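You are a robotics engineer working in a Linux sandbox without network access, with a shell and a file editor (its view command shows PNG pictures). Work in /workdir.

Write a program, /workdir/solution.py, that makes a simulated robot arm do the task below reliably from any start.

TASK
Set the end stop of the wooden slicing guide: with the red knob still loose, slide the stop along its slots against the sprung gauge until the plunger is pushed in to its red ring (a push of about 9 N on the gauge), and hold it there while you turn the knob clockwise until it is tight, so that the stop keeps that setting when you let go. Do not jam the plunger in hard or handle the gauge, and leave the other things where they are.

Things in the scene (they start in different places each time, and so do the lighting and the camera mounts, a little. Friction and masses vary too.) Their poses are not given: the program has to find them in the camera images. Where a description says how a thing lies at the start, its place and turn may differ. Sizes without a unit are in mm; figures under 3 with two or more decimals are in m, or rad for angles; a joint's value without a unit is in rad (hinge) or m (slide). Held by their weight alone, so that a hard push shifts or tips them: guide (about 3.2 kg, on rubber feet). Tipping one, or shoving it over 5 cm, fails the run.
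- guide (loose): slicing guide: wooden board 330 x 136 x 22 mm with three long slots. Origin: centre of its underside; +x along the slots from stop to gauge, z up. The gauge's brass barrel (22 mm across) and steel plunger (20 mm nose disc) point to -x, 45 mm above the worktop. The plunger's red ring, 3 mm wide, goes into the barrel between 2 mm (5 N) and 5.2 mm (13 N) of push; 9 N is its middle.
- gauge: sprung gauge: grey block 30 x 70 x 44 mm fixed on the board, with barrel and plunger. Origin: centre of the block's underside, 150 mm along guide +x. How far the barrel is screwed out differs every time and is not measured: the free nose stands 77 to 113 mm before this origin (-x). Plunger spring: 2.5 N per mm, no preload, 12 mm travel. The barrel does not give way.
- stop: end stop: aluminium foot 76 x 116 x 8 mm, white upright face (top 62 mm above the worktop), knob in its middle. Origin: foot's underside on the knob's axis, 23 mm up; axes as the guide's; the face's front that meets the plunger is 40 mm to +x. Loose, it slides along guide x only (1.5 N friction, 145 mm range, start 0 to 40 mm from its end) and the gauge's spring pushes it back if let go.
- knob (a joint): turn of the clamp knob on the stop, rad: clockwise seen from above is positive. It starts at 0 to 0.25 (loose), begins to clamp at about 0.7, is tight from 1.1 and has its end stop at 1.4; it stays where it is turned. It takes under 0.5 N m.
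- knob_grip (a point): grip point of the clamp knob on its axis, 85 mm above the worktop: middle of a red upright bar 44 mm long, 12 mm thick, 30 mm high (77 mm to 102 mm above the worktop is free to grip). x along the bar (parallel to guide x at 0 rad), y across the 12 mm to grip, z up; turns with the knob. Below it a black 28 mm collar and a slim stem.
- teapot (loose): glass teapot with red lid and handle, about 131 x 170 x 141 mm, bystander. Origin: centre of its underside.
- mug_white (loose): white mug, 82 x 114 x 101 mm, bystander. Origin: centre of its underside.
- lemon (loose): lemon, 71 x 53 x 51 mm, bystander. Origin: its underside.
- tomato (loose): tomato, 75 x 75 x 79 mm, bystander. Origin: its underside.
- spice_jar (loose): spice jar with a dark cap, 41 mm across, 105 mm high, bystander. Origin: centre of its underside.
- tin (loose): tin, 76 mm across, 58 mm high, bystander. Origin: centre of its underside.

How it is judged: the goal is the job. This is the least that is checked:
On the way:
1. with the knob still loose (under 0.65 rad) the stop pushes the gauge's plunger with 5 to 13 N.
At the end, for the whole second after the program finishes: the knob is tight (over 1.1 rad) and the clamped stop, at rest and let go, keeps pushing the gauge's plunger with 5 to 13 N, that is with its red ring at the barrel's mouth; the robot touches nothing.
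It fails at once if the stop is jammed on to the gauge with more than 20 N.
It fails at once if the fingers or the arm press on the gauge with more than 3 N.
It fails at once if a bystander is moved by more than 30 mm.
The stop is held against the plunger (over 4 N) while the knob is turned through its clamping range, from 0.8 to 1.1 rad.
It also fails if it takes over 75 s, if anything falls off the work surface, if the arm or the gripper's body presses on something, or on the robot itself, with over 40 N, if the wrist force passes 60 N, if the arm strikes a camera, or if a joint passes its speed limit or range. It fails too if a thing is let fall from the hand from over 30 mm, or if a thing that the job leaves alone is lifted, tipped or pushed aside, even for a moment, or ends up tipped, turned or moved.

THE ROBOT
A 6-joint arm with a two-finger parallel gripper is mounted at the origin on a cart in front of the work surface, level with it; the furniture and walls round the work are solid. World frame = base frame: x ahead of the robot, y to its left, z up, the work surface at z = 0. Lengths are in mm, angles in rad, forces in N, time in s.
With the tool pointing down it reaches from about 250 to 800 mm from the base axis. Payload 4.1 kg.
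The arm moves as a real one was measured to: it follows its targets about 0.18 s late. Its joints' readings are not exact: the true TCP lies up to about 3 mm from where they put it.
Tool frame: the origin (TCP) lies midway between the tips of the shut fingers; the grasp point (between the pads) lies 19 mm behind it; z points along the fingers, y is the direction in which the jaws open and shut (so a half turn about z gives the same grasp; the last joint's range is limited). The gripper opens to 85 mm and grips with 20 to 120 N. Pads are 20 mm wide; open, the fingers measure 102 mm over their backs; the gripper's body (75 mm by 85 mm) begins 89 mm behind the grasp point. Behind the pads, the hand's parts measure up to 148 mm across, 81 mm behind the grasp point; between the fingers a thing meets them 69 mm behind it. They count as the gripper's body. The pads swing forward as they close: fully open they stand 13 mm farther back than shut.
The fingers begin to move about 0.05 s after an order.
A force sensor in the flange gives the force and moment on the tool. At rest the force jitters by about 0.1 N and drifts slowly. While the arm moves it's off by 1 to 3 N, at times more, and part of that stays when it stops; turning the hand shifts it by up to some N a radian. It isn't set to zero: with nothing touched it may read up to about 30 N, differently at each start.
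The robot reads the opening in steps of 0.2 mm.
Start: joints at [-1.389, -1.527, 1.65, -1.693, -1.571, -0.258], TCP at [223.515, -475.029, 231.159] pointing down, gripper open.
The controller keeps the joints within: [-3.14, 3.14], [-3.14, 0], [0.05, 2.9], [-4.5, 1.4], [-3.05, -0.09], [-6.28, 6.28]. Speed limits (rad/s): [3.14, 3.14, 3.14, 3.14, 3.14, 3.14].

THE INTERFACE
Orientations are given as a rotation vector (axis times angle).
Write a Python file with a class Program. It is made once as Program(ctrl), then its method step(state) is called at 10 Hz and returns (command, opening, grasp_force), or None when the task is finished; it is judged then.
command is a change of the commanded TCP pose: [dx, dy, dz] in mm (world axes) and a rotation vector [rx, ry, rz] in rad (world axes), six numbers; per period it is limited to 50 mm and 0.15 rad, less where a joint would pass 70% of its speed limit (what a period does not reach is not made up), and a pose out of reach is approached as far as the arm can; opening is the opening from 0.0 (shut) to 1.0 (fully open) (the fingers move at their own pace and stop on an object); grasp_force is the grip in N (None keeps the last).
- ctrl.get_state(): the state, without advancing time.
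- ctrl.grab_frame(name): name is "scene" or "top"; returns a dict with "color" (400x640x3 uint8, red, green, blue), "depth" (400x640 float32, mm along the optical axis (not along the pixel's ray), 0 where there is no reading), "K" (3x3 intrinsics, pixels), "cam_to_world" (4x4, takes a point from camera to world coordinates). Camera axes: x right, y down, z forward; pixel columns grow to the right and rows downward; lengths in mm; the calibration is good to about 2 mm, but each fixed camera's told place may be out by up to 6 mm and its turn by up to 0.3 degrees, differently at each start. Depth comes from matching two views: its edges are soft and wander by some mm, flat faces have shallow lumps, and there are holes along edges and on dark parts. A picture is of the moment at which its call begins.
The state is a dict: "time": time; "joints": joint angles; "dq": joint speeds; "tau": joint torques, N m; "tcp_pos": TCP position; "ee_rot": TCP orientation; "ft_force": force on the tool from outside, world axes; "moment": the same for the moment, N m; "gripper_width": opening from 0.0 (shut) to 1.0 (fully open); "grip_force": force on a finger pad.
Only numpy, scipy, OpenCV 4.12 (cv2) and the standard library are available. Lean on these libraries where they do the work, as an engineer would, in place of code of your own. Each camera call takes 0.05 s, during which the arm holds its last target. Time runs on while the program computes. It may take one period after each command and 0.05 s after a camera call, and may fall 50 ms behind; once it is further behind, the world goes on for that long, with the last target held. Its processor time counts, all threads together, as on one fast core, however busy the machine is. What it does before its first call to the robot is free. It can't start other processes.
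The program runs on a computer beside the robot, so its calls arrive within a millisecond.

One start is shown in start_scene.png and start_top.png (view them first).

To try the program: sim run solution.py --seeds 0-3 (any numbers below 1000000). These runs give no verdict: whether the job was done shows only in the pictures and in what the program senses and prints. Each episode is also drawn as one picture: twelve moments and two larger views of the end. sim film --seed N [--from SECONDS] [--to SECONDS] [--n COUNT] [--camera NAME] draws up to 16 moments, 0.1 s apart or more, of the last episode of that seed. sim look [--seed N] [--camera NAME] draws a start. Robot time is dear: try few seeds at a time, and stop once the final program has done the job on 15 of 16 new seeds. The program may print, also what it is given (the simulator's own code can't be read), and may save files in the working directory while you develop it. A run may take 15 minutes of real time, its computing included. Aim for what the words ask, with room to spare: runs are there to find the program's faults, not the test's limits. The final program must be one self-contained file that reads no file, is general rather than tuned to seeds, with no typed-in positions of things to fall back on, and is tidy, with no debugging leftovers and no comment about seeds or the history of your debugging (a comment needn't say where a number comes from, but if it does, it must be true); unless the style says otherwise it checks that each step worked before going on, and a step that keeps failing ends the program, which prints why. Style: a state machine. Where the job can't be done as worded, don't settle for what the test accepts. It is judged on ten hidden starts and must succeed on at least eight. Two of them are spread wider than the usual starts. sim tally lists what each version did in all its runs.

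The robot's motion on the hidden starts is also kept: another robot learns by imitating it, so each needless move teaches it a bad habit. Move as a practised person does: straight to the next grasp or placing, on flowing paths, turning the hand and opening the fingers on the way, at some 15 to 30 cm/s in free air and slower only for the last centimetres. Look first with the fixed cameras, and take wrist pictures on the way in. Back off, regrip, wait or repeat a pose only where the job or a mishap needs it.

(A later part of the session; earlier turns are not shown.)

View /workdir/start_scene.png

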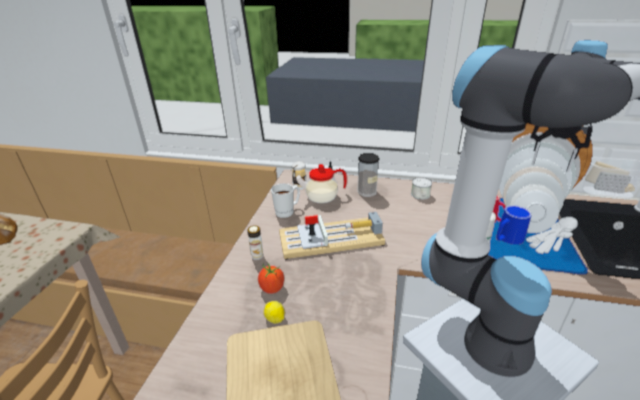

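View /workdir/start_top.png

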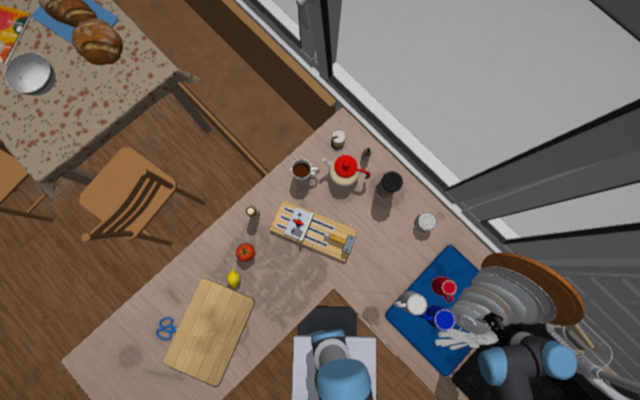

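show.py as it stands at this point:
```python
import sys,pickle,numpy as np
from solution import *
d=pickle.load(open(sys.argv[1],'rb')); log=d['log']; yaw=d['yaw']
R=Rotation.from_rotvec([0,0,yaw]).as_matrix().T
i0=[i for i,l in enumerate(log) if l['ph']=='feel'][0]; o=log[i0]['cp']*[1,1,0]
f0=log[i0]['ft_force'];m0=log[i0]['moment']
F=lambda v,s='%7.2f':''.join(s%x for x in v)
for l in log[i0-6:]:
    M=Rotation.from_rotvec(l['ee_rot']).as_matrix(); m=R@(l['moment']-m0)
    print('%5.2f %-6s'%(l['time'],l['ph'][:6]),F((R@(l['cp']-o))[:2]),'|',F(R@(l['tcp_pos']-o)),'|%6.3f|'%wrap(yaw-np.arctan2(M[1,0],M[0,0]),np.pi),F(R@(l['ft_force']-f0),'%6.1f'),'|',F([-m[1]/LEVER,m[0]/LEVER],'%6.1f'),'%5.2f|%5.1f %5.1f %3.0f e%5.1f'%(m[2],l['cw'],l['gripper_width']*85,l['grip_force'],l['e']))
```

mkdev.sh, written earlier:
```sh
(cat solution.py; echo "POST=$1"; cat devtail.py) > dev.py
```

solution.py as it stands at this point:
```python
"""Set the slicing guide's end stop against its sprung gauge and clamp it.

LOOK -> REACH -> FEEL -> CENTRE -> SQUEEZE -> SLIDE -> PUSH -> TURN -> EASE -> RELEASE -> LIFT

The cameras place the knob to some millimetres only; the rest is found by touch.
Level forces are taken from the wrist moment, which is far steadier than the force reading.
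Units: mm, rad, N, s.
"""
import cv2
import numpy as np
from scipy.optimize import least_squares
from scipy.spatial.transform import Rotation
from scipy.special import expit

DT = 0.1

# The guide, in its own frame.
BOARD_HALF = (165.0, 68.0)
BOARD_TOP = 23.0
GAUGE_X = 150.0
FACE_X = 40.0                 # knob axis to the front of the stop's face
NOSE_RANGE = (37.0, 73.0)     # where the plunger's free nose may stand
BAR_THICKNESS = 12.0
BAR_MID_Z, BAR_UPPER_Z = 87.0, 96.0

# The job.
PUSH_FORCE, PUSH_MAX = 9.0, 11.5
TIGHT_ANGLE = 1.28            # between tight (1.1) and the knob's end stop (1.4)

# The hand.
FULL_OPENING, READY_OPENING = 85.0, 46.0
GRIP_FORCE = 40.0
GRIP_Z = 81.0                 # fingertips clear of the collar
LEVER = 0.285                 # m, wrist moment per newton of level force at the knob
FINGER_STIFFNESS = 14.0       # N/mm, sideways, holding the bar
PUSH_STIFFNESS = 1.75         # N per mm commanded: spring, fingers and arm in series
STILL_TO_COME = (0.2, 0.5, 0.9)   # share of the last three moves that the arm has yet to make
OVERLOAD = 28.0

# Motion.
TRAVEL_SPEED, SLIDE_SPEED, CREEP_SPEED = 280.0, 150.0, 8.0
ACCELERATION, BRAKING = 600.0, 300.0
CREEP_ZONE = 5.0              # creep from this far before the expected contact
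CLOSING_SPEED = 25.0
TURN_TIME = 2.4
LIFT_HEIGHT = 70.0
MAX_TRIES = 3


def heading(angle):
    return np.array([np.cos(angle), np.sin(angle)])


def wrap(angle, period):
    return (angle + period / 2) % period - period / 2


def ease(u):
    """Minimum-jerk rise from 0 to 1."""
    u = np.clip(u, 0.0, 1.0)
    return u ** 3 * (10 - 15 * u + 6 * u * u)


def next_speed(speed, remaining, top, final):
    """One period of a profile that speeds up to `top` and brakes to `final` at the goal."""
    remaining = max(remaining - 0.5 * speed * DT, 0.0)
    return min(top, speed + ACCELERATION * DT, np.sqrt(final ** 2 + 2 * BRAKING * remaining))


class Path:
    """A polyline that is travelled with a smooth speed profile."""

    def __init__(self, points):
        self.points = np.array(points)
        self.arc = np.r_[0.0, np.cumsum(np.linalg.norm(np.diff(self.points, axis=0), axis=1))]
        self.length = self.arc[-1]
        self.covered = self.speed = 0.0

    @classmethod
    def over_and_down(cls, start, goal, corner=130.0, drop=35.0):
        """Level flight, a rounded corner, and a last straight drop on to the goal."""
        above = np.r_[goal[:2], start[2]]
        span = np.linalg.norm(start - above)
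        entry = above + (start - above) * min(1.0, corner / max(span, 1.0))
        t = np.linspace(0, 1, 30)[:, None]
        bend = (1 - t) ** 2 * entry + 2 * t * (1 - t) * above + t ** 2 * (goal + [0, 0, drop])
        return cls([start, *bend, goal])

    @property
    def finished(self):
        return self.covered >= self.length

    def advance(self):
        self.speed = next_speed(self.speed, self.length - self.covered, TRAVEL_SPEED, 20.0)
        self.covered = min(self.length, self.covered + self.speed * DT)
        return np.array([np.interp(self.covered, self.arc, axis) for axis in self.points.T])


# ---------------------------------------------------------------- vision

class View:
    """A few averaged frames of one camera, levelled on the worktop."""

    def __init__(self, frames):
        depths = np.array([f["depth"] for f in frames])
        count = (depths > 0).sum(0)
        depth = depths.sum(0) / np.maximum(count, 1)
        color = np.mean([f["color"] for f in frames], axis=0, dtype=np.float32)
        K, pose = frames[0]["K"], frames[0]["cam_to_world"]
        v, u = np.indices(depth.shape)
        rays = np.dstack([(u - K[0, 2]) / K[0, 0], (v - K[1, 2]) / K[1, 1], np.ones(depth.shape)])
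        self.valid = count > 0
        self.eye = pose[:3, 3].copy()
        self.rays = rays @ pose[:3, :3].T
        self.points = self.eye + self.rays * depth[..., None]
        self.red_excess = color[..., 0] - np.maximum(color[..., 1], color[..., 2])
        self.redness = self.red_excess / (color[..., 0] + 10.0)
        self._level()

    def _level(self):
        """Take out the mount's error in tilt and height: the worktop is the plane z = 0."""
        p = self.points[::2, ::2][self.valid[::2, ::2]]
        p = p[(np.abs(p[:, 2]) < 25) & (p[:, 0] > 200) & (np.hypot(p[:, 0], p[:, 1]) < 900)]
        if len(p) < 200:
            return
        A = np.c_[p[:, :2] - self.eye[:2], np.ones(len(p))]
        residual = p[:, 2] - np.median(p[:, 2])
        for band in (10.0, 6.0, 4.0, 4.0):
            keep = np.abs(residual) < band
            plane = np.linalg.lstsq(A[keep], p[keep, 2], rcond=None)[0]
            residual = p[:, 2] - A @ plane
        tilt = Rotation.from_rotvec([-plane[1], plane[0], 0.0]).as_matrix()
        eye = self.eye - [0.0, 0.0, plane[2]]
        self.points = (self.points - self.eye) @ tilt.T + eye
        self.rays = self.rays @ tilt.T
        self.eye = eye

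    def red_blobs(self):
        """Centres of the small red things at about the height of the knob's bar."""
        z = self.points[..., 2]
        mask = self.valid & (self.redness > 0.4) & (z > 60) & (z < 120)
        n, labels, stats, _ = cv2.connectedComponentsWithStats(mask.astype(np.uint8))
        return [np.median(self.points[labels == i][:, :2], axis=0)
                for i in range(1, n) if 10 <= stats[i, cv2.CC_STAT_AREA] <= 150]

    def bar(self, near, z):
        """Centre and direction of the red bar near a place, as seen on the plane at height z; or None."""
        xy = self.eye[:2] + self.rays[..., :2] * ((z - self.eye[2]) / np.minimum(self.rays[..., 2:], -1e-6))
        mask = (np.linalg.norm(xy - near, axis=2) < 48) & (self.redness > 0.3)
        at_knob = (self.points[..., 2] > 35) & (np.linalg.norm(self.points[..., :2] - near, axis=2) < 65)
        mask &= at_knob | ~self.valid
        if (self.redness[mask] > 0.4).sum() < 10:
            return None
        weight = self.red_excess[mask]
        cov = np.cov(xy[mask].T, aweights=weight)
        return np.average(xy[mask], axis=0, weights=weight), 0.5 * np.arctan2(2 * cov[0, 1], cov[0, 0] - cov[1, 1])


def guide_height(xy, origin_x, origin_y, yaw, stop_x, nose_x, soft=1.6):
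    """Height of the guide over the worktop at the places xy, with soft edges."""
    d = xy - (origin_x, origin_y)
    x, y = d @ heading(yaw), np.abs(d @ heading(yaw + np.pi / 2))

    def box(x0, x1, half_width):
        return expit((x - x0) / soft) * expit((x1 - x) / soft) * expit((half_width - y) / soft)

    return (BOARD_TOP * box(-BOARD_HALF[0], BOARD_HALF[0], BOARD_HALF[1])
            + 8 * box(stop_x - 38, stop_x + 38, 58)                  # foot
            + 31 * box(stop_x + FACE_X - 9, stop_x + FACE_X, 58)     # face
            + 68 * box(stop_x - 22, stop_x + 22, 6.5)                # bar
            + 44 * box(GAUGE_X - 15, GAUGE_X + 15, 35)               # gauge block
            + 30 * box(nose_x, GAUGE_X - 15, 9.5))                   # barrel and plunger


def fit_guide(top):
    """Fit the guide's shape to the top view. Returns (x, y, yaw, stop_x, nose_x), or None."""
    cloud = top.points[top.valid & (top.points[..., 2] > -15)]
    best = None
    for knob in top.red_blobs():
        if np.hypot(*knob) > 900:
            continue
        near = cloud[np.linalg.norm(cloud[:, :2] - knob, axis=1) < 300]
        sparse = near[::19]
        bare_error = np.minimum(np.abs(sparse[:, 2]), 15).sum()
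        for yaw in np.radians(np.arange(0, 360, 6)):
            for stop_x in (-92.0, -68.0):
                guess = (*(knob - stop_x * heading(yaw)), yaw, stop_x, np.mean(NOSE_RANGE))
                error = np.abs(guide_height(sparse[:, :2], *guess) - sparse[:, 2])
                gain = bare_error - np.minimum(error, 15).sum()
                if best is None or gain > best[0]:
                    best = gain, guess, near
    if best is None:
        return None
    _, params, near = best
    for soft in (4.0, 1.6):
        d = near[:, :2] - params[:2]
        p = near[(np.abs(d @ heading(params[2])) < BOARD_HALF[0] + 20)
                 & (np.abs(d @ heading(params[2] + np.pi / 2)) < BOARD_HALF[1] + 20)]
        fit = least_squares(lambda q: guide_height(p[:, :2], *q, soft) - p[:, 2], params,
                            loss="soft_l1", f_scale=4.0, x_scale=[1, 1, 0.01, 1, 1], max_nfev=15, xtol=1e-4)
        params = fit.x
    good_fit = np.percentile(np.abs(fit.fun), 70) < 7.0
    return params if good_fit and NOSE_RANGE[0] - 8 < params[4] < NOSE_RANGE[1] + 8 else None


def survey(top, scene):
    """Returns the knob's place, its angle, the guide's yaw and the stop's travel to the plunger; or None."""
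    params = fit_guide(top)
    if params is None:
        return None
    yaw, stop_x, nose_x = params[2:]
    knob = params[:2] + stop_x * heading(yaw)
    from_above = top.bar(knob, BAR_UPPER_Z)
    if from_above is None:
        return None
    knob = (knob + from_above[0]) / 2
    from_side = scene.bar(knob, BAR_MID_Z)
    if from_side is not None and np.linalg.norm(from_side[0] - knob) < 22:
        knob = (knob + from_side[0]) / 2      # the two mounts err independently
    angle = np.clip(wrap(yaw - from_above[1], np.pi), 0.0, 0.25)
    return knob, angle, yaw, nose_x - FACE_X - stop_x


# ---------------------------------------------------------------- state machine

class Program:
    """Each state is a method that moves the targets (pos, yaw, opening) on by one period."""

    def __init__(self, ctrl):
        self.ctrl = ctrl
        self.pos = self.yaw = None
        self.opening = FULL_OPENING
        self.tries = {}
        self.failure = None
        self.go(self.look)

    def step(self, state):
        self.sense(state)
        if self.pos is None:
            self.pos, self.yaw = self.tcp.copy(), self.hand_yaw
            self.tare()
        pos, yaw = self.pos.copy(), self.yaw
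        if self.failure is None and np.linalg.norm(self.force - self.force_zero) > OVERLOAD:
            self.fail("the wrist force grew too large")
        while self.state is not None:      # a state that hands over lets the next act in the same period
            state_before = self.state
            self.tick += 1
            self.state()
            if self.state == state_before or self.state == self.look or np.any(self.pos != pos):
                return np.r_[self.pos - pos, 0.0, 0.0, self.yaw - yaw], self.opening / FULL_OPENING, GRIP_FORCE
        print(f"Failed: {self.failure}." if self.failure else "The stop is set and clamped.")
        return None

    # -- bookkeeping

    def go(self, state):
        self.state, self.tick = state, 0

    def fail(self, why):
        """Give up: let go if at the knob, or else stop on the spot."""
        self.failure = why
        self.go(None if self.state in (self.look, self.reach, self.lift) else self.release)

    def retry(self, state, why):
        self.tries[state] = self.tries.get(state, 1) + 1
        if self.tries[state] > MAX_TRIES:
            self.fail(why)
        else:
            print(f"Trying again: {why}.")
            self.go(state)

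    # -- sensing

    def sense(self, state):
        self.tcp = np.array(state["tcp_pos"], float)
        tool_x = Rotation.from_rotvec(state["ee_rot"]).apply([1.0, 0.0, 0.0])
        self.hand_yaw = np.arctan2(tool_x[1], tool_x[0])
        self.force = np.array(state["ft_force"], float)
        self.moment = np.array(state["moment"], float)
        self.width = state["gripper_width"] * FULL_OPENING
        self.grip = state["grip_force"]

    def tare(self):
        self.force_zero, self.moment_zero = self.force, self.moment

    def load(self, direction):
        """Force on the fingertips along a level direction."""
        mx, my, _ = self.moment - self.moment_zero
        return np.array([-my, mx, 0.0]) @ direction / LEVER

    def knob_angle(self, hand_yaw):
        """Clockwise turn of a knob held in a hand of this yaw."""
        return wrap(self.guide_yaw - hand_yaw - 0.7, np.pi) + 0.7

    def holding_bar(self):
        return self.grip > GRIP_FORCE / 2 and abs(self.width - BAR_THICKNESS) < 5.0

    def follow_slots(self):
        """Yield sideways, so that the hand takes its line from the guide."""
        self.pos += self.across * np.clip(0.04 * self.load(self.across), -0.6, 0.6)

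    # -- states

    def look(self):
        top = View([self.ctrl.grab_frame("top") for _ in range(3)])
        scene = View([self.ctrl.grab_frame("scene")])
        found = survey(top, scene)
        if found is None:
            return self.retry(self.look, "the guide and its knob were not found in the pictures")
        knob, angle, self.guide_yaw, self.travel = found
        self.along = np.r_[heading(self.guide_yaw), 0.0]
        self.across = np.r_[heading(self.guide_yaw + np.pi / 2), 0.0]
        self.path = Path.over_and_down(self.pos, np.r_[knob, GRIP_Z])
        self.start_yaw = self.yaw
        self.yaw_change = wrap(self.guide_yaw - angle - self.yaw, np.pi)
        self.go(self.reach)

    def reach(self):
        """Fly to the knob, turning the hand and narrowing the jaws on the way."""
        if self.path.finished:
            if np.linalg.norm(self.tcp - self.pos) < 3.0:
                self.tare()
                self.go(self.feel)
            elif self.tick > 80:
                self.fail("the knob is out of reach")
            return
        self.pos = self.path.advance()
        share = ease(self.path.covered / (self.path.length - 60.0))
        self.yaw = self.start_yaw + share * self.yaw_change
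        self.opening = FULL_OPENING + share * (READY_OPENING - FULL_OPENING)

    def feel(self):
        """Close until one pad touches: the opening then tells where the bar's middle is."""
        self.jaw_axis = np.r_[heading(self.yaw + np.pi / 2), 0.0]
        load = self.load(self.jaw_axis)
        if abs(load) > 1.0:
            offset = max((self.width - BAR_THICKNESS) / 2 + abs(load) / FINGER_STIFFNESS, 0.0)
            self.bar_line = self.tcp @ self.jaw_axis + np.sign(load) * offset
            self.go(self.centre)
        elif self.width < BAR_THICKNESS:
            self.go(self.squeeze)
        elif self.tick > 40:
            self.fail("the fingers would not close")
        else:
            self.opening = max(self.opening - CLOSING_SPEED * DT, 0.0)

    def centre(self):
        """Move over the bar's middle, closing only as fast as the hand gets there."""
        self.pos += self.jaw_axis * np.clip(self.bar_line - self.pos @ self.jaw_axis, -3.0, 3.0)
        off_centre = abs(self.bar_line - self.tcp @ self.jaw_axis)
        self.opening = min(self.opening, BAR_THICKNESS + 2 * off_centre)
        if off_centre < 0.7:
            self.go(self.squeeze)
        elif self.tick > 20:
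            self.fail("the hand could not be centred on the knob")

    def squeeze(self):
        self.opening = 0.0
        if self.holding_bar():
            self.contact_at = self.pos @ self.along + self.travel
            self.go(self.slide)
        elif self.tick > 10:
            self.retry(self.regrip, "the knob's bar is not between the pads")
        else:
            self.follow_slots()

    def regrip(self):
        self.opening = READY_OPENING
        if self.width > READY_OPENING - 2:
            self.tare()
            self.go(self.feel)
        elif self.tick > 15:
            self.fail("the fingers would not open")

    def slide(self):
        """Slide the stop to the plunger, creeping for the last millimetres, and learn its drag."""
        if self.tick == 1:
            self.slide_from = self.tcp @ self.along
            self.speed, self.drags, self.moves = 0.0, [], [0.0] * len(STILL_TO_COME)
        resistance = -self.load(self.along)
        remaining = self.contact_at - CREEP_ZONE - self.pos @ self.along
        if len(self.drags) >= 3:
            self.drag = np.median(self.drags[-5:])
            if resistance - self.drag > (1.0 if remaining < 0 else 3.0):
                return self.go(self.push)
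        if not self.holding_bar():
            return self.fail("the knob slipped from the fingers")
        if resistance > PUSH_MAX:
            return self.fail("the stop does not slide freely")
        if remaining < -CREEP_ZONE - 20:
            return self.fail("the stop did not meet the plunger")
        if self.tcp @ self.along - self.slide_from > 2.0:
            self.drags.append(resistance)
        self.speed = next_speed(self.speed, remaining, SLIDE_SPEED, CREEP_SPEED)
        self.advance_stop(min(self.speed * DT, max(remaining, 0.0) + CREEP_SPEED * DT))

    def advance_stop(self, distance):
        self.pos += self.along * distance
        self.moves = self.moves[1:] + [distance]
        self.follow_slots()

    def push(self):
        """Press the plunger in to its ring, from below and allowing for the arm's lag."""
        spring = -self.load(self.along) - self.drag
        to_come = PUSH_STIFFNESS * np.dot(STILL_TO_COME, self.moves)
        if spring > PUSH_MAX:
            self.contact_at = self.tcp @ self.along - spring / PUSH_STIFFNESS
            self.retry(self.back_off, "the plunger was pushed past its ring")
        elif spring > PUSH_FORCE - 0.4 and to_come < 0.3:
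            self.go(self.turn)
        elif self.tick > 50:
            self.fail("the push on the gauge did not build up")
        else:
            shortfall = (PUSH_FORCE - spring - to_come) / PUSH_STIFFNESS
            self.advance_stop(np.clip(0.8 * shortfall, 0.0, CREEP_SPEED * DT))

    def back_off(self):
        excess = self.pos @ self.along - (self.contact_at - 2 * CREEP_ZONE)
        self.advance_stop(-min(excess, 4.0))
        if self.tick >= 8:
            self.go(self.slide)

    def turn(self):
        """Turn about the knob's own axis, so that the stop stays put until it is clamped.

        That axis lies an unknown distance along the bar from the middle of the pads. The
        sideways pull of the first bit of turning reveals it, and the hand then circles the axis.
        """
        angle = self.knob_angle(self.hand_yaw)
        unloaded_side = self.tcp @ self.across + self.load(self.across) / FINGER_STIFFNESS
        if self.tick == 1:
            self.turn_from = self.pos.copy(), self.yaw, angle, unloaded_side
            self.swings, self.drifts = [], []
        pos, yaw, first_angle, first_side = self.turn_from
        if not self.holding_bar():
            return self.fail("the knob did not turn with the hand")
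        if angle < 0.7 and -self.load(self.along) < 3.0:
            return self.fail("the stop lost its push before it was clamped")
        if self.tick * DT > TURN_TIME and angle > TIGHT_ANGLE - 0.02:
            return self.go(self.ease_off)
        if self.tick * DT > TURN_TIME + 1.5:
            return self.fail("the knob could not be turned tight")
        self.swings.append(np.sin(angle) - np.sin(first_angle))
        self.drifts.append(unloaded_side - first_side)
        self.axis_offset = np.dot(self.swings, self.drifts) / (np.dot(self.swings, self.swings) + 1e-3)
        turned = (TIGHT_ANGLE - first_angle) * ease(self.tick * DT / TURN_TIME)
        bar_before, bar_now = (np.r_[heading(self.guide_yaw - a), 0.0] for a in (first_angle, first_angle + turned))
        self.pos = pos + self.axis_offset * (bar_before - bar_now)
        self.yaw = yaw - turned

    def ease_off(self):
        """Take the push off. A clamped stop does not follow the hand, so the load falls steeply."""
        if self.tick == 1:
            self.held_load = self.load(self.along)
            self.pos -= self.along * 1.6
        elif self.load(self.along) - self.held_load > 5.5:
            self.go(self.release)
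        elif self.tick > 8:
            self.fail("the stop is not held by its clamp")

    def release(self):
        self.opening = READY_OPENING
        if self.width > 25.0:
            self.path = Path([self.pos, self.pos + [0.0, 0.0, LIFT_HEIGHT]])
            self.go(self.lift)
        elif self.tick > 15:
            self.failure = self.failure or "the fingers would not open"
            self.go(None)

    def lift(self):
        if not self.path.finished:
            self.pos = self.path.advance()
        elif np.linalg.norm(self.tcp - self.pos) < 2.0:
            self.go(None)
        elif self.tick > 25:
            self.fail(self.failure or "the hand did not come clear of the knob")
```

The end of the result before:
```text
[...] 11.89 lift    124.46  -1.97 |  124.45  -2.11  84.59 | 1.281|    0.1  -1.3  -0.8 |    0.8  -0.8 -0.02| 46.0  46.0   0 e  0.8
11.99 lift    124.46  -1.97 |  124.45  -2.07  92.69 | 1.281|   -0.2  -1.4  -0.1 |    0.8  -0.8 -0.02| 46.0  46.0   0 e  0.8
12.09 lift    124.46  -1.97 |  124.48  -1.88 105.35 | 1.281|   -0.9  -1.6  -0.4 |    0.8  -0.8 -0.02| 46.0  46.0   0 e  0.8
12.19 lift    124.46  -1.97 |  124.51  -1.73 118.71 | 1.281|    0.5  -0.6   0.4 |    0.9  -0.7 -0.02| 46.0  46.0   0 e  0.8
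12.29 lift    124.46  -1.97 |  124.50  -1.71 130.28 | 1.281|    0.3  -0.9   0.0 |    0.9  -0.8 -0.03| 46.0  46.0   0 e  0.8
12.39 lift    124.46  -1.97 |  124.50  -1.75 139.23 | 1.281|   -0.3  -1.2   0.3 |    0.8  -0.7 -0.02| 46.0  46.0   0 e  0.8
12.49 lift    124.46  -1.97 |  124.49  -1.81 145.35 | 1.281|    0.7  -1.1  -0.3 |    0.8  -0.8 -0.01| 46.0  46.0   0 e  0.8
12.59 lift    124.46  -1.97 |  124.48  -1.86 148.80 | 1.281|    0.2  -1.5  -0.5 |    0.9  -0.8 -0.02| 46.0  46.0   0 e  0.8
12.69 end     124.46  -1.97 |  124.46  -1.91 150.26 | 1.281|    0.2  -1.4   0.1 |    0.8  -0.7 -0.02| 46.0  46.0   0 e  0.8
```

```bash
cd /workdir; cat > summ.py <<'E'
import sys,pickle,numpy as np,cv2
from solution import *
ims=[]
for fn in sys.argv[1:]:
    d=pickle.load(open(fn,'rb')); log=d['log']; yaw=d['yaw']
    ph=[l['ph'] for l in log]
    if 'release' not in ph or 'turn' not in ph: print(fn,'INCOMPLETE',[p for i,p in enumerate(ph) if i==0 or ph[i-1]!=p]); continue
    R=Rotation.from_rotvec([0,0,yaw]).as_matrix().T
    i0=ph.index('feel'); m0=log[i0]['moment']; o=log[i0]['cp']
    M=np.array([R@(l['moment']-m0) for l in log]); L=np.c_[-M[:,1],M[:,0]]/LEVER
    X=np.array([R@(l['tcp_pos']-o) for l in log]); Fo=np.array([R@l['ft_force'] for l in log])
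    A=np.array([wrap(yaw-2*np.arctan2(l['ee_rot'][1],l['ee_rot'][0])-.7,np.pi)+.7 for l in log])
    ip,it,ie,isl=ph.index('push'),ph.index('turn'),ph.index('ease_off'),ph.index('slide'); drag=log[ip]['drag']
    S=-L[:,0]-drag; k=np.polyfit(X[ip:it+3,0],S[ip:it+3],1); knee=-k[1]/k[0]
    bias=L[-1,0]; j=it+np.argmax(A[it:]>.75); j2=it+np.argmax(A[it:]>1.1)
    c=lambda j:S[j]+bias*(A[j]-A[it])/(A[-1]-A[it])
    print(fn[5:-4],'T%.1f'%log[-1]['time'],'yaw%4.0f'%np.degrees(wrap(yaw,2*np.pi)),'side%5.1f e%5.1f'%(X[isl+1,1],log[ie]['e']),'kneeErr%5.1f'%(knee-(d['contact']-(R@o)[0])),'drag%.1f k%.2f'%(drag,k[0]),
      'S%.1f Sf%.1f S.75 %.1f S1.1 %.1f'%(S[it+3],Fo[ip-6:ip-1,0].mean()-Fo[it+1:it+4,0].mean(),c(j),c(j2)),'latmax %.1f %.1f %.1f'%(abs(L[i0:isl+1,1]).max(),abs(L[isl+1:it,1]).max(),abs(L[it:ie,1]).max()),'bias%5.1f'%bias,'eased %.1f'%(L[ph.index('release'),0]-bias),end=' ')
    if d['end']:
        t0=View([f for n,f in d['frames'] if n=='top'][:3]); t1=View(d['end']); p=fit_guide(t0)
        kn=p[:2]+(p[4]-FACE_X)*heading(p[2]); b=t1.bar(kn,96)
        if b: print('endangle %.2f'%(wrap(p[2]-b[1]-.7,np.pi)+.7),end='')
        row=[]
        for fr in (d['frames'][0][1],d['end'][0]):
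            T=np.linalg.inv(fr['cam_to_world']); q=fr['K']@(T@np.r_[p[:2],30,1])[:3]; u,v=(q[:2]/q[2]).astype(int)
            row.append(cv2.resize(fr['color'][v-50:v+50,u-55:u+55,::-1],None,fx=4,fy=4,interpolation=cv2.INTER_CUBIC))
        ims.append(np.hstack(row))
    print()
if ims: cv2.imwrite('a.png',np.vstack(ims[:4]))
E
python3 summ.py logs/*
```

View /workdir/a.png

```text
r458_115 T11.4 yaw -47 side -1.7 e -0.2 kneeErr -3.7 drag1.6 k2.26 S9.1 Sf8.8 S.75 9.1 S1.1 9.2 latmax 8.4 2.4 1.2 bias  0.3 eased -4.9 endangle 1.24
r625_145 T12.7 yaw -79 side -2.3 e  0.8 kneeErr  0.7 drag1.6 k2.22 S9.0 Sf8.3 S.75 8.9 S1.1 8.8 latmax 4.8 2.4 1.0 bias  0.8 eased -4.3 endangle 1.23
```

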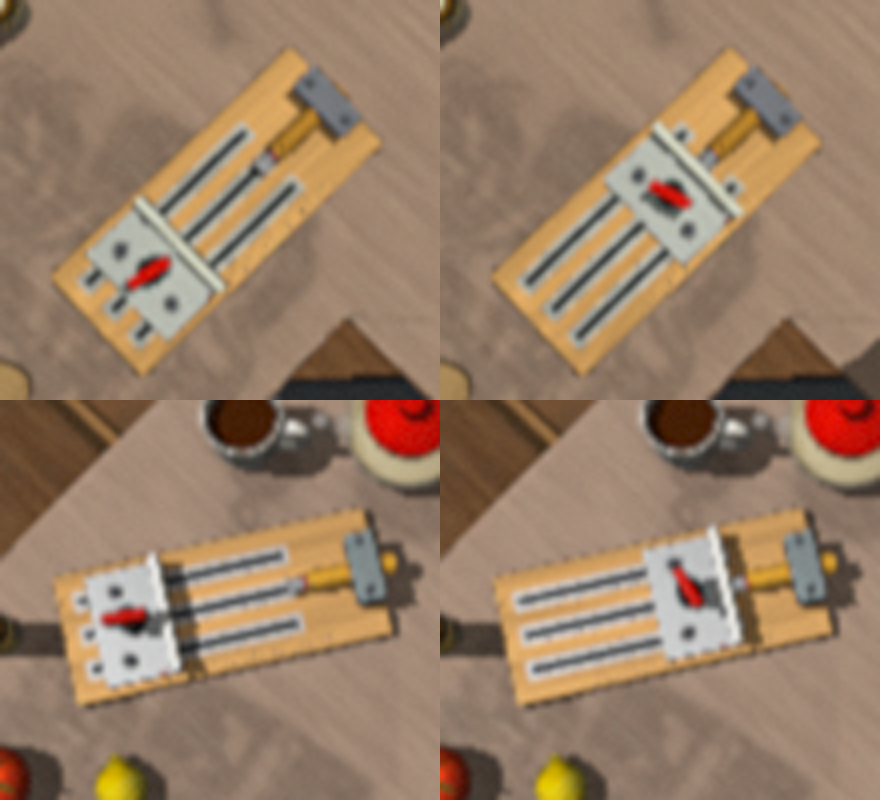

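```bash
cd /workdir; python3 - <<'E'
s=open('solution.py').read()
a=s.index('        if self.tick == 1:\n            self.held_load'); b=s.index('        elif self.tick > 8:\n            self.fail("the stop is not held')
s=s[:a]+'''        push = -self.load(self.along)
        if self.tick == 1:
            self.held_push = push
            flex = (self.pos - self.tcp) @ self.along + push / FINGER_STIFFNESS
            self.pos -= self.along * flex
        elif push < max(0.35 * self.held_push, 2.0):
            self.go(self.release)
'''+s[b:]
s=s.replace('CREEP_ZONE = 5.0 ','CREEP_ZONE = 7.0 ')
s=s.replace('(self.contact_at - 2 * CREEP_ZONE)','(self.contact_at - CREEP_ZONE)')
a=s.index('        while self.state is not None:'); b=s.index('        print(f"Failed')
s=s[:a]+'''        while self.state is not None:
            self.tick += 1
            self.state()
            # A state that hands over without moving lets the next one use this period.
            if self.tick > 0 or np.any(self.pos != pos):
                return np.r_[self.pos - pos, 0.0, 0.0, self.yaw - yaw], self.opening / FULL_OPENING, GRIP_FORCE
'''+s[b:]
open('solution.py','w').write(s)
E
rm logs/*
mk(){ sh mkdev.sh 1; cat >> dev.py <<E

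def survey(top,scene):
    k,a,y,t=_sv(top,scene)
    return k+$1*heading(y)+$2*heading(y+np.pi/2),a+$3,y+$4,t+$5
E
}
mk 9 8 0.08 0.012 6; sim run dev.py --seeds 3; mk -9 -8 -0.08 -0.012 -5; sim run dev.py --seeds 4; python3 summ.py logs/*; for f in logs/*; do python3 show.py $f | grep -v -e lift -e reach -e feel; done
```

```text
seed 3: ran (14.78 s, 0.23 s of it while the program computed)
  peaks (forces smoothed over 0.04 s; joint_speed as a share of its limit): {'wrist_N': 10.42, 'joint_speed': 0.47}
  printed:
    The stop is set and clamped.
    /workdir/logs/r478_86.pkl
seed 3 drawn, picture: /workdir/pics/film_10_3.png
1 run
seed 4: ran (16.14 s, 0.29 s of it while the program computed)
  peaks (forces smoothed over 0.04 s; joint_speed as a share of its limit): {'wrist_N': 12.92, 'joint_speed': 0.3}
  printed:
    The stop is set and clamped.
    /workdir/logs/r448_122.pkl
seed 4 drawn, picture: /workdir/pics/film_11_4.png
1 run
r448_122 T12.5 yaw -51 side  7.2 e  8.3 kneeErr  2.4 drag1.6 k2.25 S9.1 Sf8.9 S.75 7.3 S1.1 6.6 latmax 8.4 7.3 3.8 bias -0.3 eased -1.7 endangle 1.27
r478_86 T11.1 yaw-113 side-10.8 e -2.6 kneeErr -7.1 drag1.7 k2.24 S9.1 Sf9.1 S.75 8.6 S1.1 7.9 latmax 6.3 6.5 0.9 bias  0.0 eased -0.9 endangle 1.23
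 4.89 centre    0.13   3.00 |    0.03   0.23  81.11 | 0.042|   -0.1   3.8   0.2 |   -0.0   3.5 -0.03| 26.0  26.1   2 e  0.0
 4.99 centre    0.25   5.99 |    0.03   0.45  81.12 | 0.042|    0.1   2.1   0.0 |    0.0   2.0 -0.01| 26.0  26.0   1 e  0.0
 5.09 centre    0.32   7.53 |    0.07   1.69  80.99 | 0.042|   -0.8   0.2   0.2 |   -0.0  -0.0  0.00| 23.7  26.0   0 e  0.0
 5.19 centre    0.32   7.53 |    0.18   4.03  81.01 | 0.042|   -0.2   0.1   0.2 |    0.0   0.0 -0.00| 19.0  23.8   0 e  0.0
 5.29 centre    0.32   7.53 |    0.27   6.01  81.07 | 0.042|   -0.0   0.1   1.0 |   -0.0   0.0  0.00| 15.1  19.4   0 e  0.0
 5.39 squeez    0.32   7.53 |    0.30   6.97  81.00 | 0.042|   -0.4  -0.3   0.6 |   -0.0   0.0 -0.00|  0.0  15.3   0 e  0.0
 5.49 slide     6.32   7.20 |    0.34   7.22  81.02 | 0.042|   -1.9  -7.7  12.9 |   -1.7  -8.4 -0.24|  0.0   9.6  37 e  0.0
 5.59 slide    18.32   6.90 |    0.77   7.16  81.12 | 0.043|   -2.3  -6.3   9.0 |   -1.9  -7.3 -0.22|  0.0   9.5  40 e  0.0
 5.69 slide    33.32   6.67 |    4.04   7.11  81.13 | 0.042|   -2.5  -5.2   8.0 |   -2.4  -5.8 -0.21|  0.0   9.5  40 e  0.0
 5.79 slide    48.32   6.53 |   12.02   7.10  81.16 | 0.042|   -3.2  -3.2   6.8 |   -2.5  -3.5 -0.19|  0.0   9.5  40 e  0.0
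 5.89 slide    63.32   6.51 |   23.92   7.09  81.14 | 0.042|   -2.7  -1.2   3.0 |   -2.4  -0.6 -0.17|  0.0   9.5  40 e  0.0
 5.99 slide    75.88   6.60 |   37.80   7.15  81.16 | 0.042|   -2.3   2.0   1.4 |   -2.4   2.2 -0.15|  0.0   9.5  39 e  0.0
 6.09 slide    85.35   6.78 |   52.24   7.24  81.17 | 0.042|   -2.5   4.8  -0.3 |   -2.2   4.5 -0.13|  0.0   9.5  39 e  0.0
 6.19 slide    91.85   7.03 |   65.70   7.35  81.17 | 0.042|   -2.8   5.8  -1.0 |   -2.0   6.3 -0.11|  0.0   9.5  39 e  0.0
 6.29 slide    95.33   7.32 |   76.96   7.47  81.17 | 0.042|   -2.1   6.4  -1.4 |   -1.9   7.2 -0.10|  0.0   9.5  39 e  0.0
 6.39 slide    96.13   7.61 |   85.51   7.62  81.17 | 0.042|   -1.1   6.9  -1.5 |   -1.7   7.2 -0.10|  0.0   9.5  39 e  0.0
 6.49 slide    97.81   7.86 |   91.18   7.78  81.20 | 0.042|   -1.7   6.4  -0.5 |   -1.6   6.3 -0.10|  0.0   9.5  39 e  0.0
 6.59 slide    98.61   8.05 |   94.28   7.93  81.18 | 0.042|   -2.3   4.4   0.8 |   -1.8   4.7 -0.11|  0.0   9.5  39 e  0.0
 6.69 slide    99.41   8.18 |   96.26   8.07  81.17 | 0.042|   -1.5   3.3   1.4 |   -1.6   3.2 -0.11|  0.0   9.5  39 e  0.0
 6.79 slide   100.21   8.25 |   97.64   8.19  81.16 | 0.042|   -1.8   1.8   2.2 |   -1.6   1.8 -0.12|  0.0   9.5  39 e  0.0
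 6.89 slide   101.01   8.28 |   98.65   8.27  81.15 | 0.042|   -1.7   1.2   3.1 |   -1.6   0.8 -0.11|  0.0   9.5  39 e  0.0
 6.99 slide   101.81   8.29 |   99.54   8.33  81.15 | 0.042|   -1.3   0.7   3.3 |   -1.6   0.1 -0.11|  0.0   9.5  39 e  0.0
 7.09 slide   102.61   8.28 |  100.37   8.37  81.15 | 0.042|   -1.6  -0.2   3.4 |   -1.6  -0.2 -0.11|  0.0   9.5  39 e  0.0
 7.19 slide   103.41   8.27 |  101.18   8.38  81.15 | 0.042|   -1.6  -0.0   3.5 |   -1.6  -0.2 -0.12|  0.0   9.5  39 e  0.0
 7.29 slide   104.21   8.26 |  101.97   8.39  81.14 | 0.042|   -1.4   0.4   3.6 |   -1.6  -0.2 -0.12|  0.0   9.5  39 e  0.0
 7.39 slide   105.01   8.26 |  102.78   8.40  81.14 | 0.042|   -1.6   0.4   3.2 |   -1.6  -0.0 -0.12|  0.0   9.5  39 e  0.0
 7.49 slide   105.81   8.26 |  103.57   8.40  81.15 | 0.042|   -1.9   0.3   3.0 |   -1.6   0.1 -0.12|  0.0   9.5  39 e  0.0
 7.59 slide   106.61   8.27 |  104.37   8.41  81.15 | 0.042|   -2.0   0.0   3.0 |   -1.6   0.2 -0.11|  0.0   9.5  39 e  0.0
 7.69 slide   107.41   8.29 |  105.17   8.42  81.15 | 0.042|   -1.8   0.6   2.9 |   -1.6   0.3 -0.12|  0.0   9.5  39 e  0.0
 7.79 slide   108.21   8.30 |  105.97   8.43  81.15 | 0.042|   -1.6   1.1   2.7 |   -1.6   0.4 -0.12|  0.0   9.5  39 e  0.0
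 7.89 slide   109.01   8.32 |  106.75   8.44  81.14 | 0.042|   -2.5   1.2   2.9 |   -2.4   0.3 -0.12|  0.0   9.5  39 e  0.0
 7.99 push    109.81   8.32 |  107.41   8.46  81.14 | 0.042|   -4.5   0.7   4.2 |   -3.9   0.0 -0.13|  0.0   9.5  39 e  0.0
 8.09 push    110.61   8.31 |  108.08   8.49  81.13 | 0.042|   -5.6   0.2   4.9 |   -5.5  -0.3 -0.13|  0.0   9.5  39 e  0.0
 8.19 push    111.27   8.29 |  108.74   8.50  81.12 | 0.042|   -7.0   0.0   6.0 |   -7.0  -0.5 -0.13|  0.0   9.5  40 e  0.0
 8.29 push    111.36   8.26 |  109.39   8.51  81.12 | 0.042|   -8.6  -0.0   7.1 |   -8.4  -0.6 -0.13|  0.0   9.5  40 e  0.0
 8.39 push    111.36   8.23 |  109.95   8.52  81.11 | 0.042|  -10.1   0.0   7.6 |   -9.7  -0.7 -0.13|  0.0   9.5  40 e  0.0
 8.49 push    111.36   8.21 |  110.26   8.52  81.10 | 0.042|  -10.7   0.0   8.3 |  -10.4  -0.6 -0.13|  0.0   9.5  40 e  0.0
 8.59 turn    111.36   8.21 |  110.39   8.51  81.10 | 0.042|  -10.6  -0.0   7.8 |  -10.7  -0.5 -0.14|  0.0   9.5  40 e  0.0
 8.69 turn    111.36   8.21 |  110.42   8.50  81.11 | 0.042|  -10.6   0.4   8.0 |  -10.7  -0.3 -0.13|  0.0   9.5  40 e  0.0
 8.79 turn    111.36   8.21 |  110.44   8.50  81.11 | 0.043|  -10.7   0.2   7.9 |  -10.8  -0.2 -0.11|  0.0   9.5  40 e  0.0
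 8.89 turn    111.36   8.21 |  110.44   8.50  81.11 | 0.046|  -10.9   0.1   8.1 |  -10.7  -0.2 -0.04|  0.0   9.5  39 e  0.1
 8.99 turn    111.36   8.24 |  110.43   8.50  81.10 | 0.055|  -10.7   0.3   7.7 |  -10.6  -0.1  0.15|  0.0   9.5  39 e  0.3
 9.09 turn    111.40   8.58 |  110.43   8.58  81.11 | 0.073|  -10.0   1.3   7.4 |  -10.3   1.2  0.18|  0.0   9.5  39 e  2.9
 9.19 turn    111.51   9.30 |  110.42   8.72  81.12 | 0.101|  -10.5   2.5   6.0 |  -10.1   2.9  0.19|  0.0   9.5  39 e  5.9
 9.29 turn    111.69  10.11 |  110.43   9.02  81.14 | 0.141|   -9.8   3.9   5.1 |  -10.0   3.8  0.20|  0.0   9.5  39 e  7.4
 9.39 turn    111.94  10.88 |  110.51   9.49  81.14 | 0.193|  -10.3   3.7   5.7 |  -10.0   3.5  0.19|  0.0   9.5  39 e  8.1
 9.49 turn    112.23  11.52 |  110.74  10.04  81.13 | 0.256|   -9.9   2.2   6.3 |   -9.4   1.8  0.20|  0.0   9.5  39 e  8.0
 9.59 turn    112.61  12.20 |  110.93  10.70  81.11 | 0.329|  -10.2   0.4   7.4 |   -9.6   0.9  0.21|  0.0   9.5  39 e  8.1
 9.69 turn    113.07  12.87 |  111.19  11.37  81.11 | 0.411|   -9.9   0.7   7.2 |   -9.6   0.6  0.21|  0.0   9.5  39 e  8.1
 9.79 turn    113.59  13.50 |  111.53  12.04  81.11 | 0.500|   -9.4   0.6   7.0 |   -9.4   0.7  0.21|  0.0   9.5  39 e  8.2
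 9.89 turn    114.16  14.06 |  111.94  12.72  81.12 | 0.593|  -10.4  -0.3   7.1 |   -9.3   0.7  0.22|  0.0   9.5  39 e  8.2
 9.99 turn    114.74  14.54 |  112.43  13.37  81.12 | 0.688|  -10.5   0.6   7.3 |   -9.2   0.7  0.23|  0.0   9.5  39 e  8.3
10.09 turn    115.31  14.93 |  112.99  13.96  81.13 | 0.782|  -10.7   0.5   6.3 |   -9.1   0.5  0.24|  0.0   9.5  39 e  8.3
10.19 turn    115.83  15.23 |  113.60  14.47  81.14 | 0.873|  -11.1   1.4   7.1 |   -8.8   0.3  0.25|  0.0   9.5  39 e  8.3
10.29 turn    116.28  15.45 |  114.18  14.92  81.15 | 0.958|  -10.5   0.5   7.2 |   -8.6   0.1  0.28|  0.0   9.5  39 e  8.3
10.39 turn    116.65  15.60 |  114.73  15.27  81.16 | 1.035|  -10.4   1.1   6.4 |   -8.5  -0.1  0.28|  0.0   9.5  39 e  8.3
10.49 turn    116.93  15.70 |  115.23  15.54  81.16 | 1.102|  -10.3   0.4   7.1 |   -8.5  -0.1  0.28|  0.0   9.5  39 e  8.3
10.59 turn    117.12  15.77 |  115.66  15.76  81.17 | 1.159|  -10.4   0.7   6.8 |   -8.4  -0.2  0.28|  0.0   9.5  39 e  8.3
10.69 turn    117.23  15.80 |  116.02  15.90  81.17 | 1.203|  -10.2   0.6   7.4 |   -8.4  -0.3  0.29|  0.0   9.5  39 e  8.3
10.79 turn    117.27  15.81 |  116.28  15.99  81.17 | 1.236|  -10.1   0.9   7.0 |   -8.3  -0.4  0.30|  0.0   9.5  39 e  8.3
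10.89 turn    117.28  15.82 |  116.45  16.05  81.18 | 1.258|  -10.8   1.1   7.8 |   -8.4  -0.4  0.30|  0.0   9.5  39 e  8.3
10.99 ease_o  115.96  15.82 |  116.56  16.08  81.18 | 1.271|  -10.8   1.7   7.5 |   -8.3  -0.4  0.30|  0.0   9.5  39 e  8.3
11.09 ease_o  115.96  15.82 |  116.49  16.12  81.19 | 1.276|   -9.5   1.5   7.2 |   -7.5  -0.3  0.30|  0.0   9.5  39 e  8.3
11.19 ease_o  115.96  15.82 |  116.24  16.10  81.22 | 1.279|   -6.3   2.0   4.9 |   -4.0   0.4  0.32|  0.0   9.5  39 e  8.3
11.29 releas  115.96  15.82 |  116.08  16.08  81.23 | 1.280|   -4.7   2.4   3.8 |   -1.9   0.8  0.35| 46.0   9.5  39 e  8.3
11.39 releas  115.96  15.82 |  115.98  15.88  81.06 | 1.280|   -3.3   1.3   0.4 |   -0.3  -0.1  0.13| 46.0  15.3   0 e  8.3
12.49 end     115.96  15.82 |  116.01  15.87 150.24 | 1.281|   -2.4   1.2  -0.0 |   -0.3  -0.1  0.12| 46.0  46.0   0 e  8.3
 4.63 centre   -0.91  -2.86 |   -0.19  -0.30  81.04 | 0.308|   -0.9  -6.6   5.5 |   -0.8  -6.3  0.07| 33.5  33.6   3 e  0.0
 4.73 centre   -1.82  -5.72 |   -0.27  -0.55  81.09 | 0.308|   -0.4  -4.3   3.9 |   -0.3  -4.1  0.05| 33.5  33.6   2 e  0.0
 4.83 centre   -2.73  -8.57 |   -0.54  -1.64  81.05 | 0.309|   -0.7  -0.5  -0.2 |    0.0   0.0  0.01| 31.8  33.5   0 e  0.0
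 4.93 centre   -3.52 -11.05 |   -1.25  -3.93  81.01 | 0.309|   -0.2  -0.0  -0.5 |   -0.0   0.0  0.01| 27.0  31.8   0 e  0.0
 5.03 centre   -3.52 -11.05 |   -2.10  -6.58  81.00 | 0.309|   -0.3   0.3  -0.8 |   -0.0   0.0  0.00| 21.4  27.4   0 e  0.0
 5.13 centre   -3.52 -11.05 |   -2.88  -9.03  81.01 | 0.309|   -0.2   0.5  -0.3 |   -0.1  -0.0  0.02| 16.2  22.0   0 e  0.0
 5.23 centre   -3.52 -11.05 |   -3.30 -10.33  81.01 | 0.309|   -0.1   0.1  -0.4 |   -0.0   0.0 -0.00| 13.5  16.8   0 e  0.0
 5.33 squeez   -3.52 -11.05 |   -3.45 -10.81  81.01 | 0.309|   -0.5   0.3  -0.3 |    0.0   0.2  0.01|  0.0  13.7   0 e  0.0
 5.43 slide     2.48 -11.07 |   -3.49 -10.76  81.17 | 0.309|    1.0  -0.3   3.9 |    1.3  -0.5  0.14|  0.0   9.3  41 e  0.0
 5.53 slide    14.48 -11.02 |   -3.19 -10.79  81.24 | 0.308|   -3.3   1.3   0.7 |   -2.6   1.2  0.14|  0.0   9.3  41 e  0.0
 5.63 slide    29.48 -10.98 |    0.01 -10.88  81.18 | 0.308|   -3.1   1.2   0.6 |   -2.7   0.9  0.13|  0.0   9.3  41 e  0.0
 5.73 slide    44.48 -11.01 |    8.03 -10.91  81.18 | 0.308|   -3.1  -1.0   2.6 |   -2.7  -0.6  0.12|  0.0   9.3  41 e  0.0
 5.83 slide    58.88 -11.12 |   20.00 -10.97  81.18 | 0.308|   -2.8  -2.6   2.3 |   -2.6  -2.8  0.13|  0.0   9.3  41 e  0.0
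 5.93 slide    69.97 -11.31 |   33.88 -11.08  81.17 | 0.308|   -3.6  -4.9   4.3 |   -2.5  -4.8  0.13|  0.0   9.3  41 e  0.0
 6.03 slide    78.11 -11.56 |   47.99 -11.24  81.17 | 0.308|   -1.9  -6.3   5.0 |   -2.2  -6.2  0.14|  0.0   9.3  41 e  0.0
 6.13 slide    83.24 -11.82 |   60.53 -11.45  81.17 | 0.308|   -1.4  -5.8   5.3 |   -2.0  -6.5  0.14|  0.0   9.3  41 e  0.0
 6.23 slide    85.38 -12.07 |   70.57 -11.65  81.17 | 0.308|   -1.1  -6.6   5.6 |   -1.8  -6.0  0.15|  0.0   9.3  41 e  0.0
 6.33 slide    86.22 -12.26 |   77.79 -11.86  81.17 | 0.308|   -1.7  -5.1   4.2 |   -1.7  -4.9  0.15|  0.0   9.3  41 e  0.0
 6.43 slide    87.02 -12.40 |   82.18 -11.98  81.23 | 0.308|   -1.5  -3.2   4.2 |   -1.6  -3.5  0.15|  0.0   9.3  41 e  0.0
 6.53 slide    87.82 -12.49 |   84.53 -12.10  81.25 | 0.308|   -1.8  -2.5   4.3 |   -1.7  -2.1  0.15|  0.0   9.3  41 e  0.0
 6.63 slide    88.62 -12.53 |   85.90 -12.19  81.26 | 0.308|   -2.8  -0.8   3.7 |   -1.7  -1.0  0.15|  0.0   9.3  41 e  0.0
 6.73 push     89.42 -12.53 |   86.85 -12.26  81.27 | 0.308|   -3.4  -0.0   2.8 |   -2.8  -0.1  0.14|  0.0   9.3  41 e  0.0
 6.83 push     90.22 -12.50 |   87.58 -12.31  81.27 | 0.308|   -4.5   0.0   1.9 |   -4.4   0.6  0.13|  0.0   9.3  41 e  0.0
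 6.93 push     91.02 -12.46 |   88.26 -12.34  81.27 | 0.308|   -6.2   0.8   1.2 |   -5.9   1.0  0.13|  0.0   9.3  41 e  0.0
 7.03 push     91.49 -12.42 |   88.92 -12.35  81.28 | 0.308|   -7.1   0.9   0.5 |   -7.4   1.2  0.12|  0.0   9.3  41 e  0.0
 7.13 push     91.56 -12.37 |   89.55 -12.35  81.28 | 0.308|   -8.6   1.2  -0.0 |   -8.8   1.2  0.13|  0.0   9.3  41 e  0.0
 7.23 push     91.56 -12.32 |   90.04 -12.34  81.28 | 0.308|   -9.6   1.3   0.2 |   -9.9   1.1  0.13|  0.0   9.3  41 e  0.0
 7.33 turn     91.56 -12.32 |   90.30 -12.32  81.28 | 0.308|  -10.0   0.6   0.3 |  -10.5   0.9  0.13|  0.0   9.3  41 e  0.0
 7.43 turn     91.56 -12.32 |   90.39 -12.31  81.28 | 0.308|  -10.6   0.5   0.2 |  -10.7   0.6  0.14|  0.0   9.3  41 e -0.0
 7.53 turn     91.56 -12.32 |   90.42 -12.30  81.27 | 0.308|  -10.5   0.5   0.3 |  -10.8   0.5  0.15|  0.0   9.3  41 e -0.0
 7.63 turn     91.56 -12.32 |   90.43 -12.30  81.27 | 0.311|  -10.7   0.6   0.4 |  -10.8   0.4  0.16|  0.0   9.3  41 e -0.0
 7.73 turn     91.55 -12.34 |   90.43 -12.32  81.27 | 0.319|  -10.4   0.5   0.8 |  -10.8   0.3  0.16|  0.0   9.3  41 e -0.4
 7.83 turn     91.52 -12.42 |   90.42 -12.32  81.27 | 0.333|  -10.4   0.3   0.6 |  -10.9   0.1  0.16|  0.0   9.3  41 e -1.1
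 7.93 turn     91.45 -12.59 |   90.41 -12.36  81.27 | 0.355|  -10.7  -0.4   1.4 |  -10.9  -0.2  0.17|  0.0   9.3  41 e -2.0
 8.03 turn     91.36 -12.78 |   90.36 -12.44  81.27 | 0.386|  -10.3  -0.4   1.3 |  -10.9  -0.4  0.17|  0.0   9.3  41 e -2.5
 8.13 turn     91.26 -12.96 |   90.32 -12.55  81.27 | 0.426|   -9.8  -0.5   1.0 |  -10.9  -0.3  0.17|  0.0   9.3  41 e -2.6
 8.23 turn     91.15 -13.11 |   90.27 -12.68  81.27 | 0.476|  -10.7  -0.4   0.8 |  -10.8   0.1  0.17|  0.0   9.3  41 e -2.7
 8.33 turn     91.03 -13.25 |   90.19 -12.82  81.28 | 0.533|  -10.2   0.7   0.5 |  -10.7   0.4  0.17|  0.0   9.3  41 e -2.6
 8.43 turn     90.90 -13.38 |   90.12 -12.97  81.27 | 0.598|   -9.7   0.8   0.9 |  -10.5   0.6  0.16|  0.0   9.3  41 e -2.6
 8.53 turn     90.77 -13.50 |   90.02 -13.10  81.29 | 0.667|   -9.7   0.8   0.2 |  -10.4   0.6  0.16|  0.0   9.3  41 e -2.6
 8.63 turn     90.63 -13.61 |   89.91 -13.24  81.28 | 0.741|  -10.0   0.1   0.6 |  -10.3   0.5  0.17|  0.0   9.3  41 e -2.6
 8.73 turn     90.48 -13.71 |   89.78 -13.36  81.30 | 0.815|   -9.9  -0.1   0.3 |  -10.2   0.4  0.16|  0.0   9.3  41 e -2.5
 8.83 turn     90.34 -13.79 |   89.65 -13.48  81.30 | 0.889|   -9.4  -0.6   1.5 |  -10.1   0.3  0.17|  0.0   9.3  41 e -2.5
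 8.93 turn     90.22 -13.85 |   89.52 -13.57  81.31 | 0.960|   -9.0   0.5   1.3 |   -9.9   0.1  0.18|  0.0   9.3  41 e -2.5
 9.03 turn     90.11 -13.90 |   89.39 -13.67  81.32 | 1.027|   -9.8  -0.0   1.2 |   -9.8   0.0  0.19|  0.0   9.3  41 e -2.5
 9.13 turn     90.01 -13.94 |   89.26 -13.75  81.33 | 1.088|   -8.7  -0.2   1.2 |   -9.7  -0.1  0.20|  0.0   9.3  41 e -2.5
 9.23 turn     89.94 -13.96 |   89.15 -13.81  81.33 | 1.141|   -8.8  -0.6   1.8 |   -9.6  -0.1  0.20|  0.0   9.3  42 e -2.5
 9.33 turn     89.89 -13.98 |   89.05 -13.85  81.34 | 1.185|   -7.9  -0.8   2.0 |   -9.5  -0.2  0.21|  0.0   9.3  42 e -2.6
 9.43 turn     89.87 -13.99 |   88.97 -13.88  81.35 | 1.220|   -8.3  -1.2   2.3 |   -9.4  -0.3  0.19|  0.0   9.3  42 e -2.6
 9.53 turn     89.85 -14.00 |   88.92 -13.90  81.35 | 1.246|   -8.2  -0.8   2.9 |   -9.4  -0.3  0.20|  0.0   9.3  42 e -2.6
 9.63 ease_o   88.20 -14.00 |   88.87 -13.92  81.35 | 1.263|   -8.3  -1.0   2.5 |   -9.3  -0.3  0.20|  0.0   9.3  42 e -2.6
 9.73 ease_o   88.20 -14.00 |   88.78 -13.93  81.35 | 1.273|   -7.0  -0.7   2.9 |   -8.2  -0.4  0.20|  0.0   9.3  42 e -2.6
 9.83 ease_o   88.20 -14.00 |   88.42 -13.91  81.33 | 1.277|   -2.6  -1.7   4.6 |   -3.5  -1.5  0.20|  0.0   9.3  42 e -2.6
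 9.93 releas   88.20 -14.00 |   88.22 -13.91  81.33 | 1.279|    0.2  -2.4   5.9 |   -0.9  -2.1  0.18| 46.0   9.3  42 e -2.6
10.03 releas   88.20 -14.00 |   88.21 -13.98  81.15 | 1.280|    0.3  -0.6  -0.3 |    0.0  -0.0 -0.04| 46.0  15.3   0 e -2.6
11.13 end      88.20 -14.00 |   88.19 -13.94 150.23 | 1.280|    0.4  -0.2  -0.5 |    0.0  -0.0 -0.04| 46.0  46.0   0 e -2.6
```

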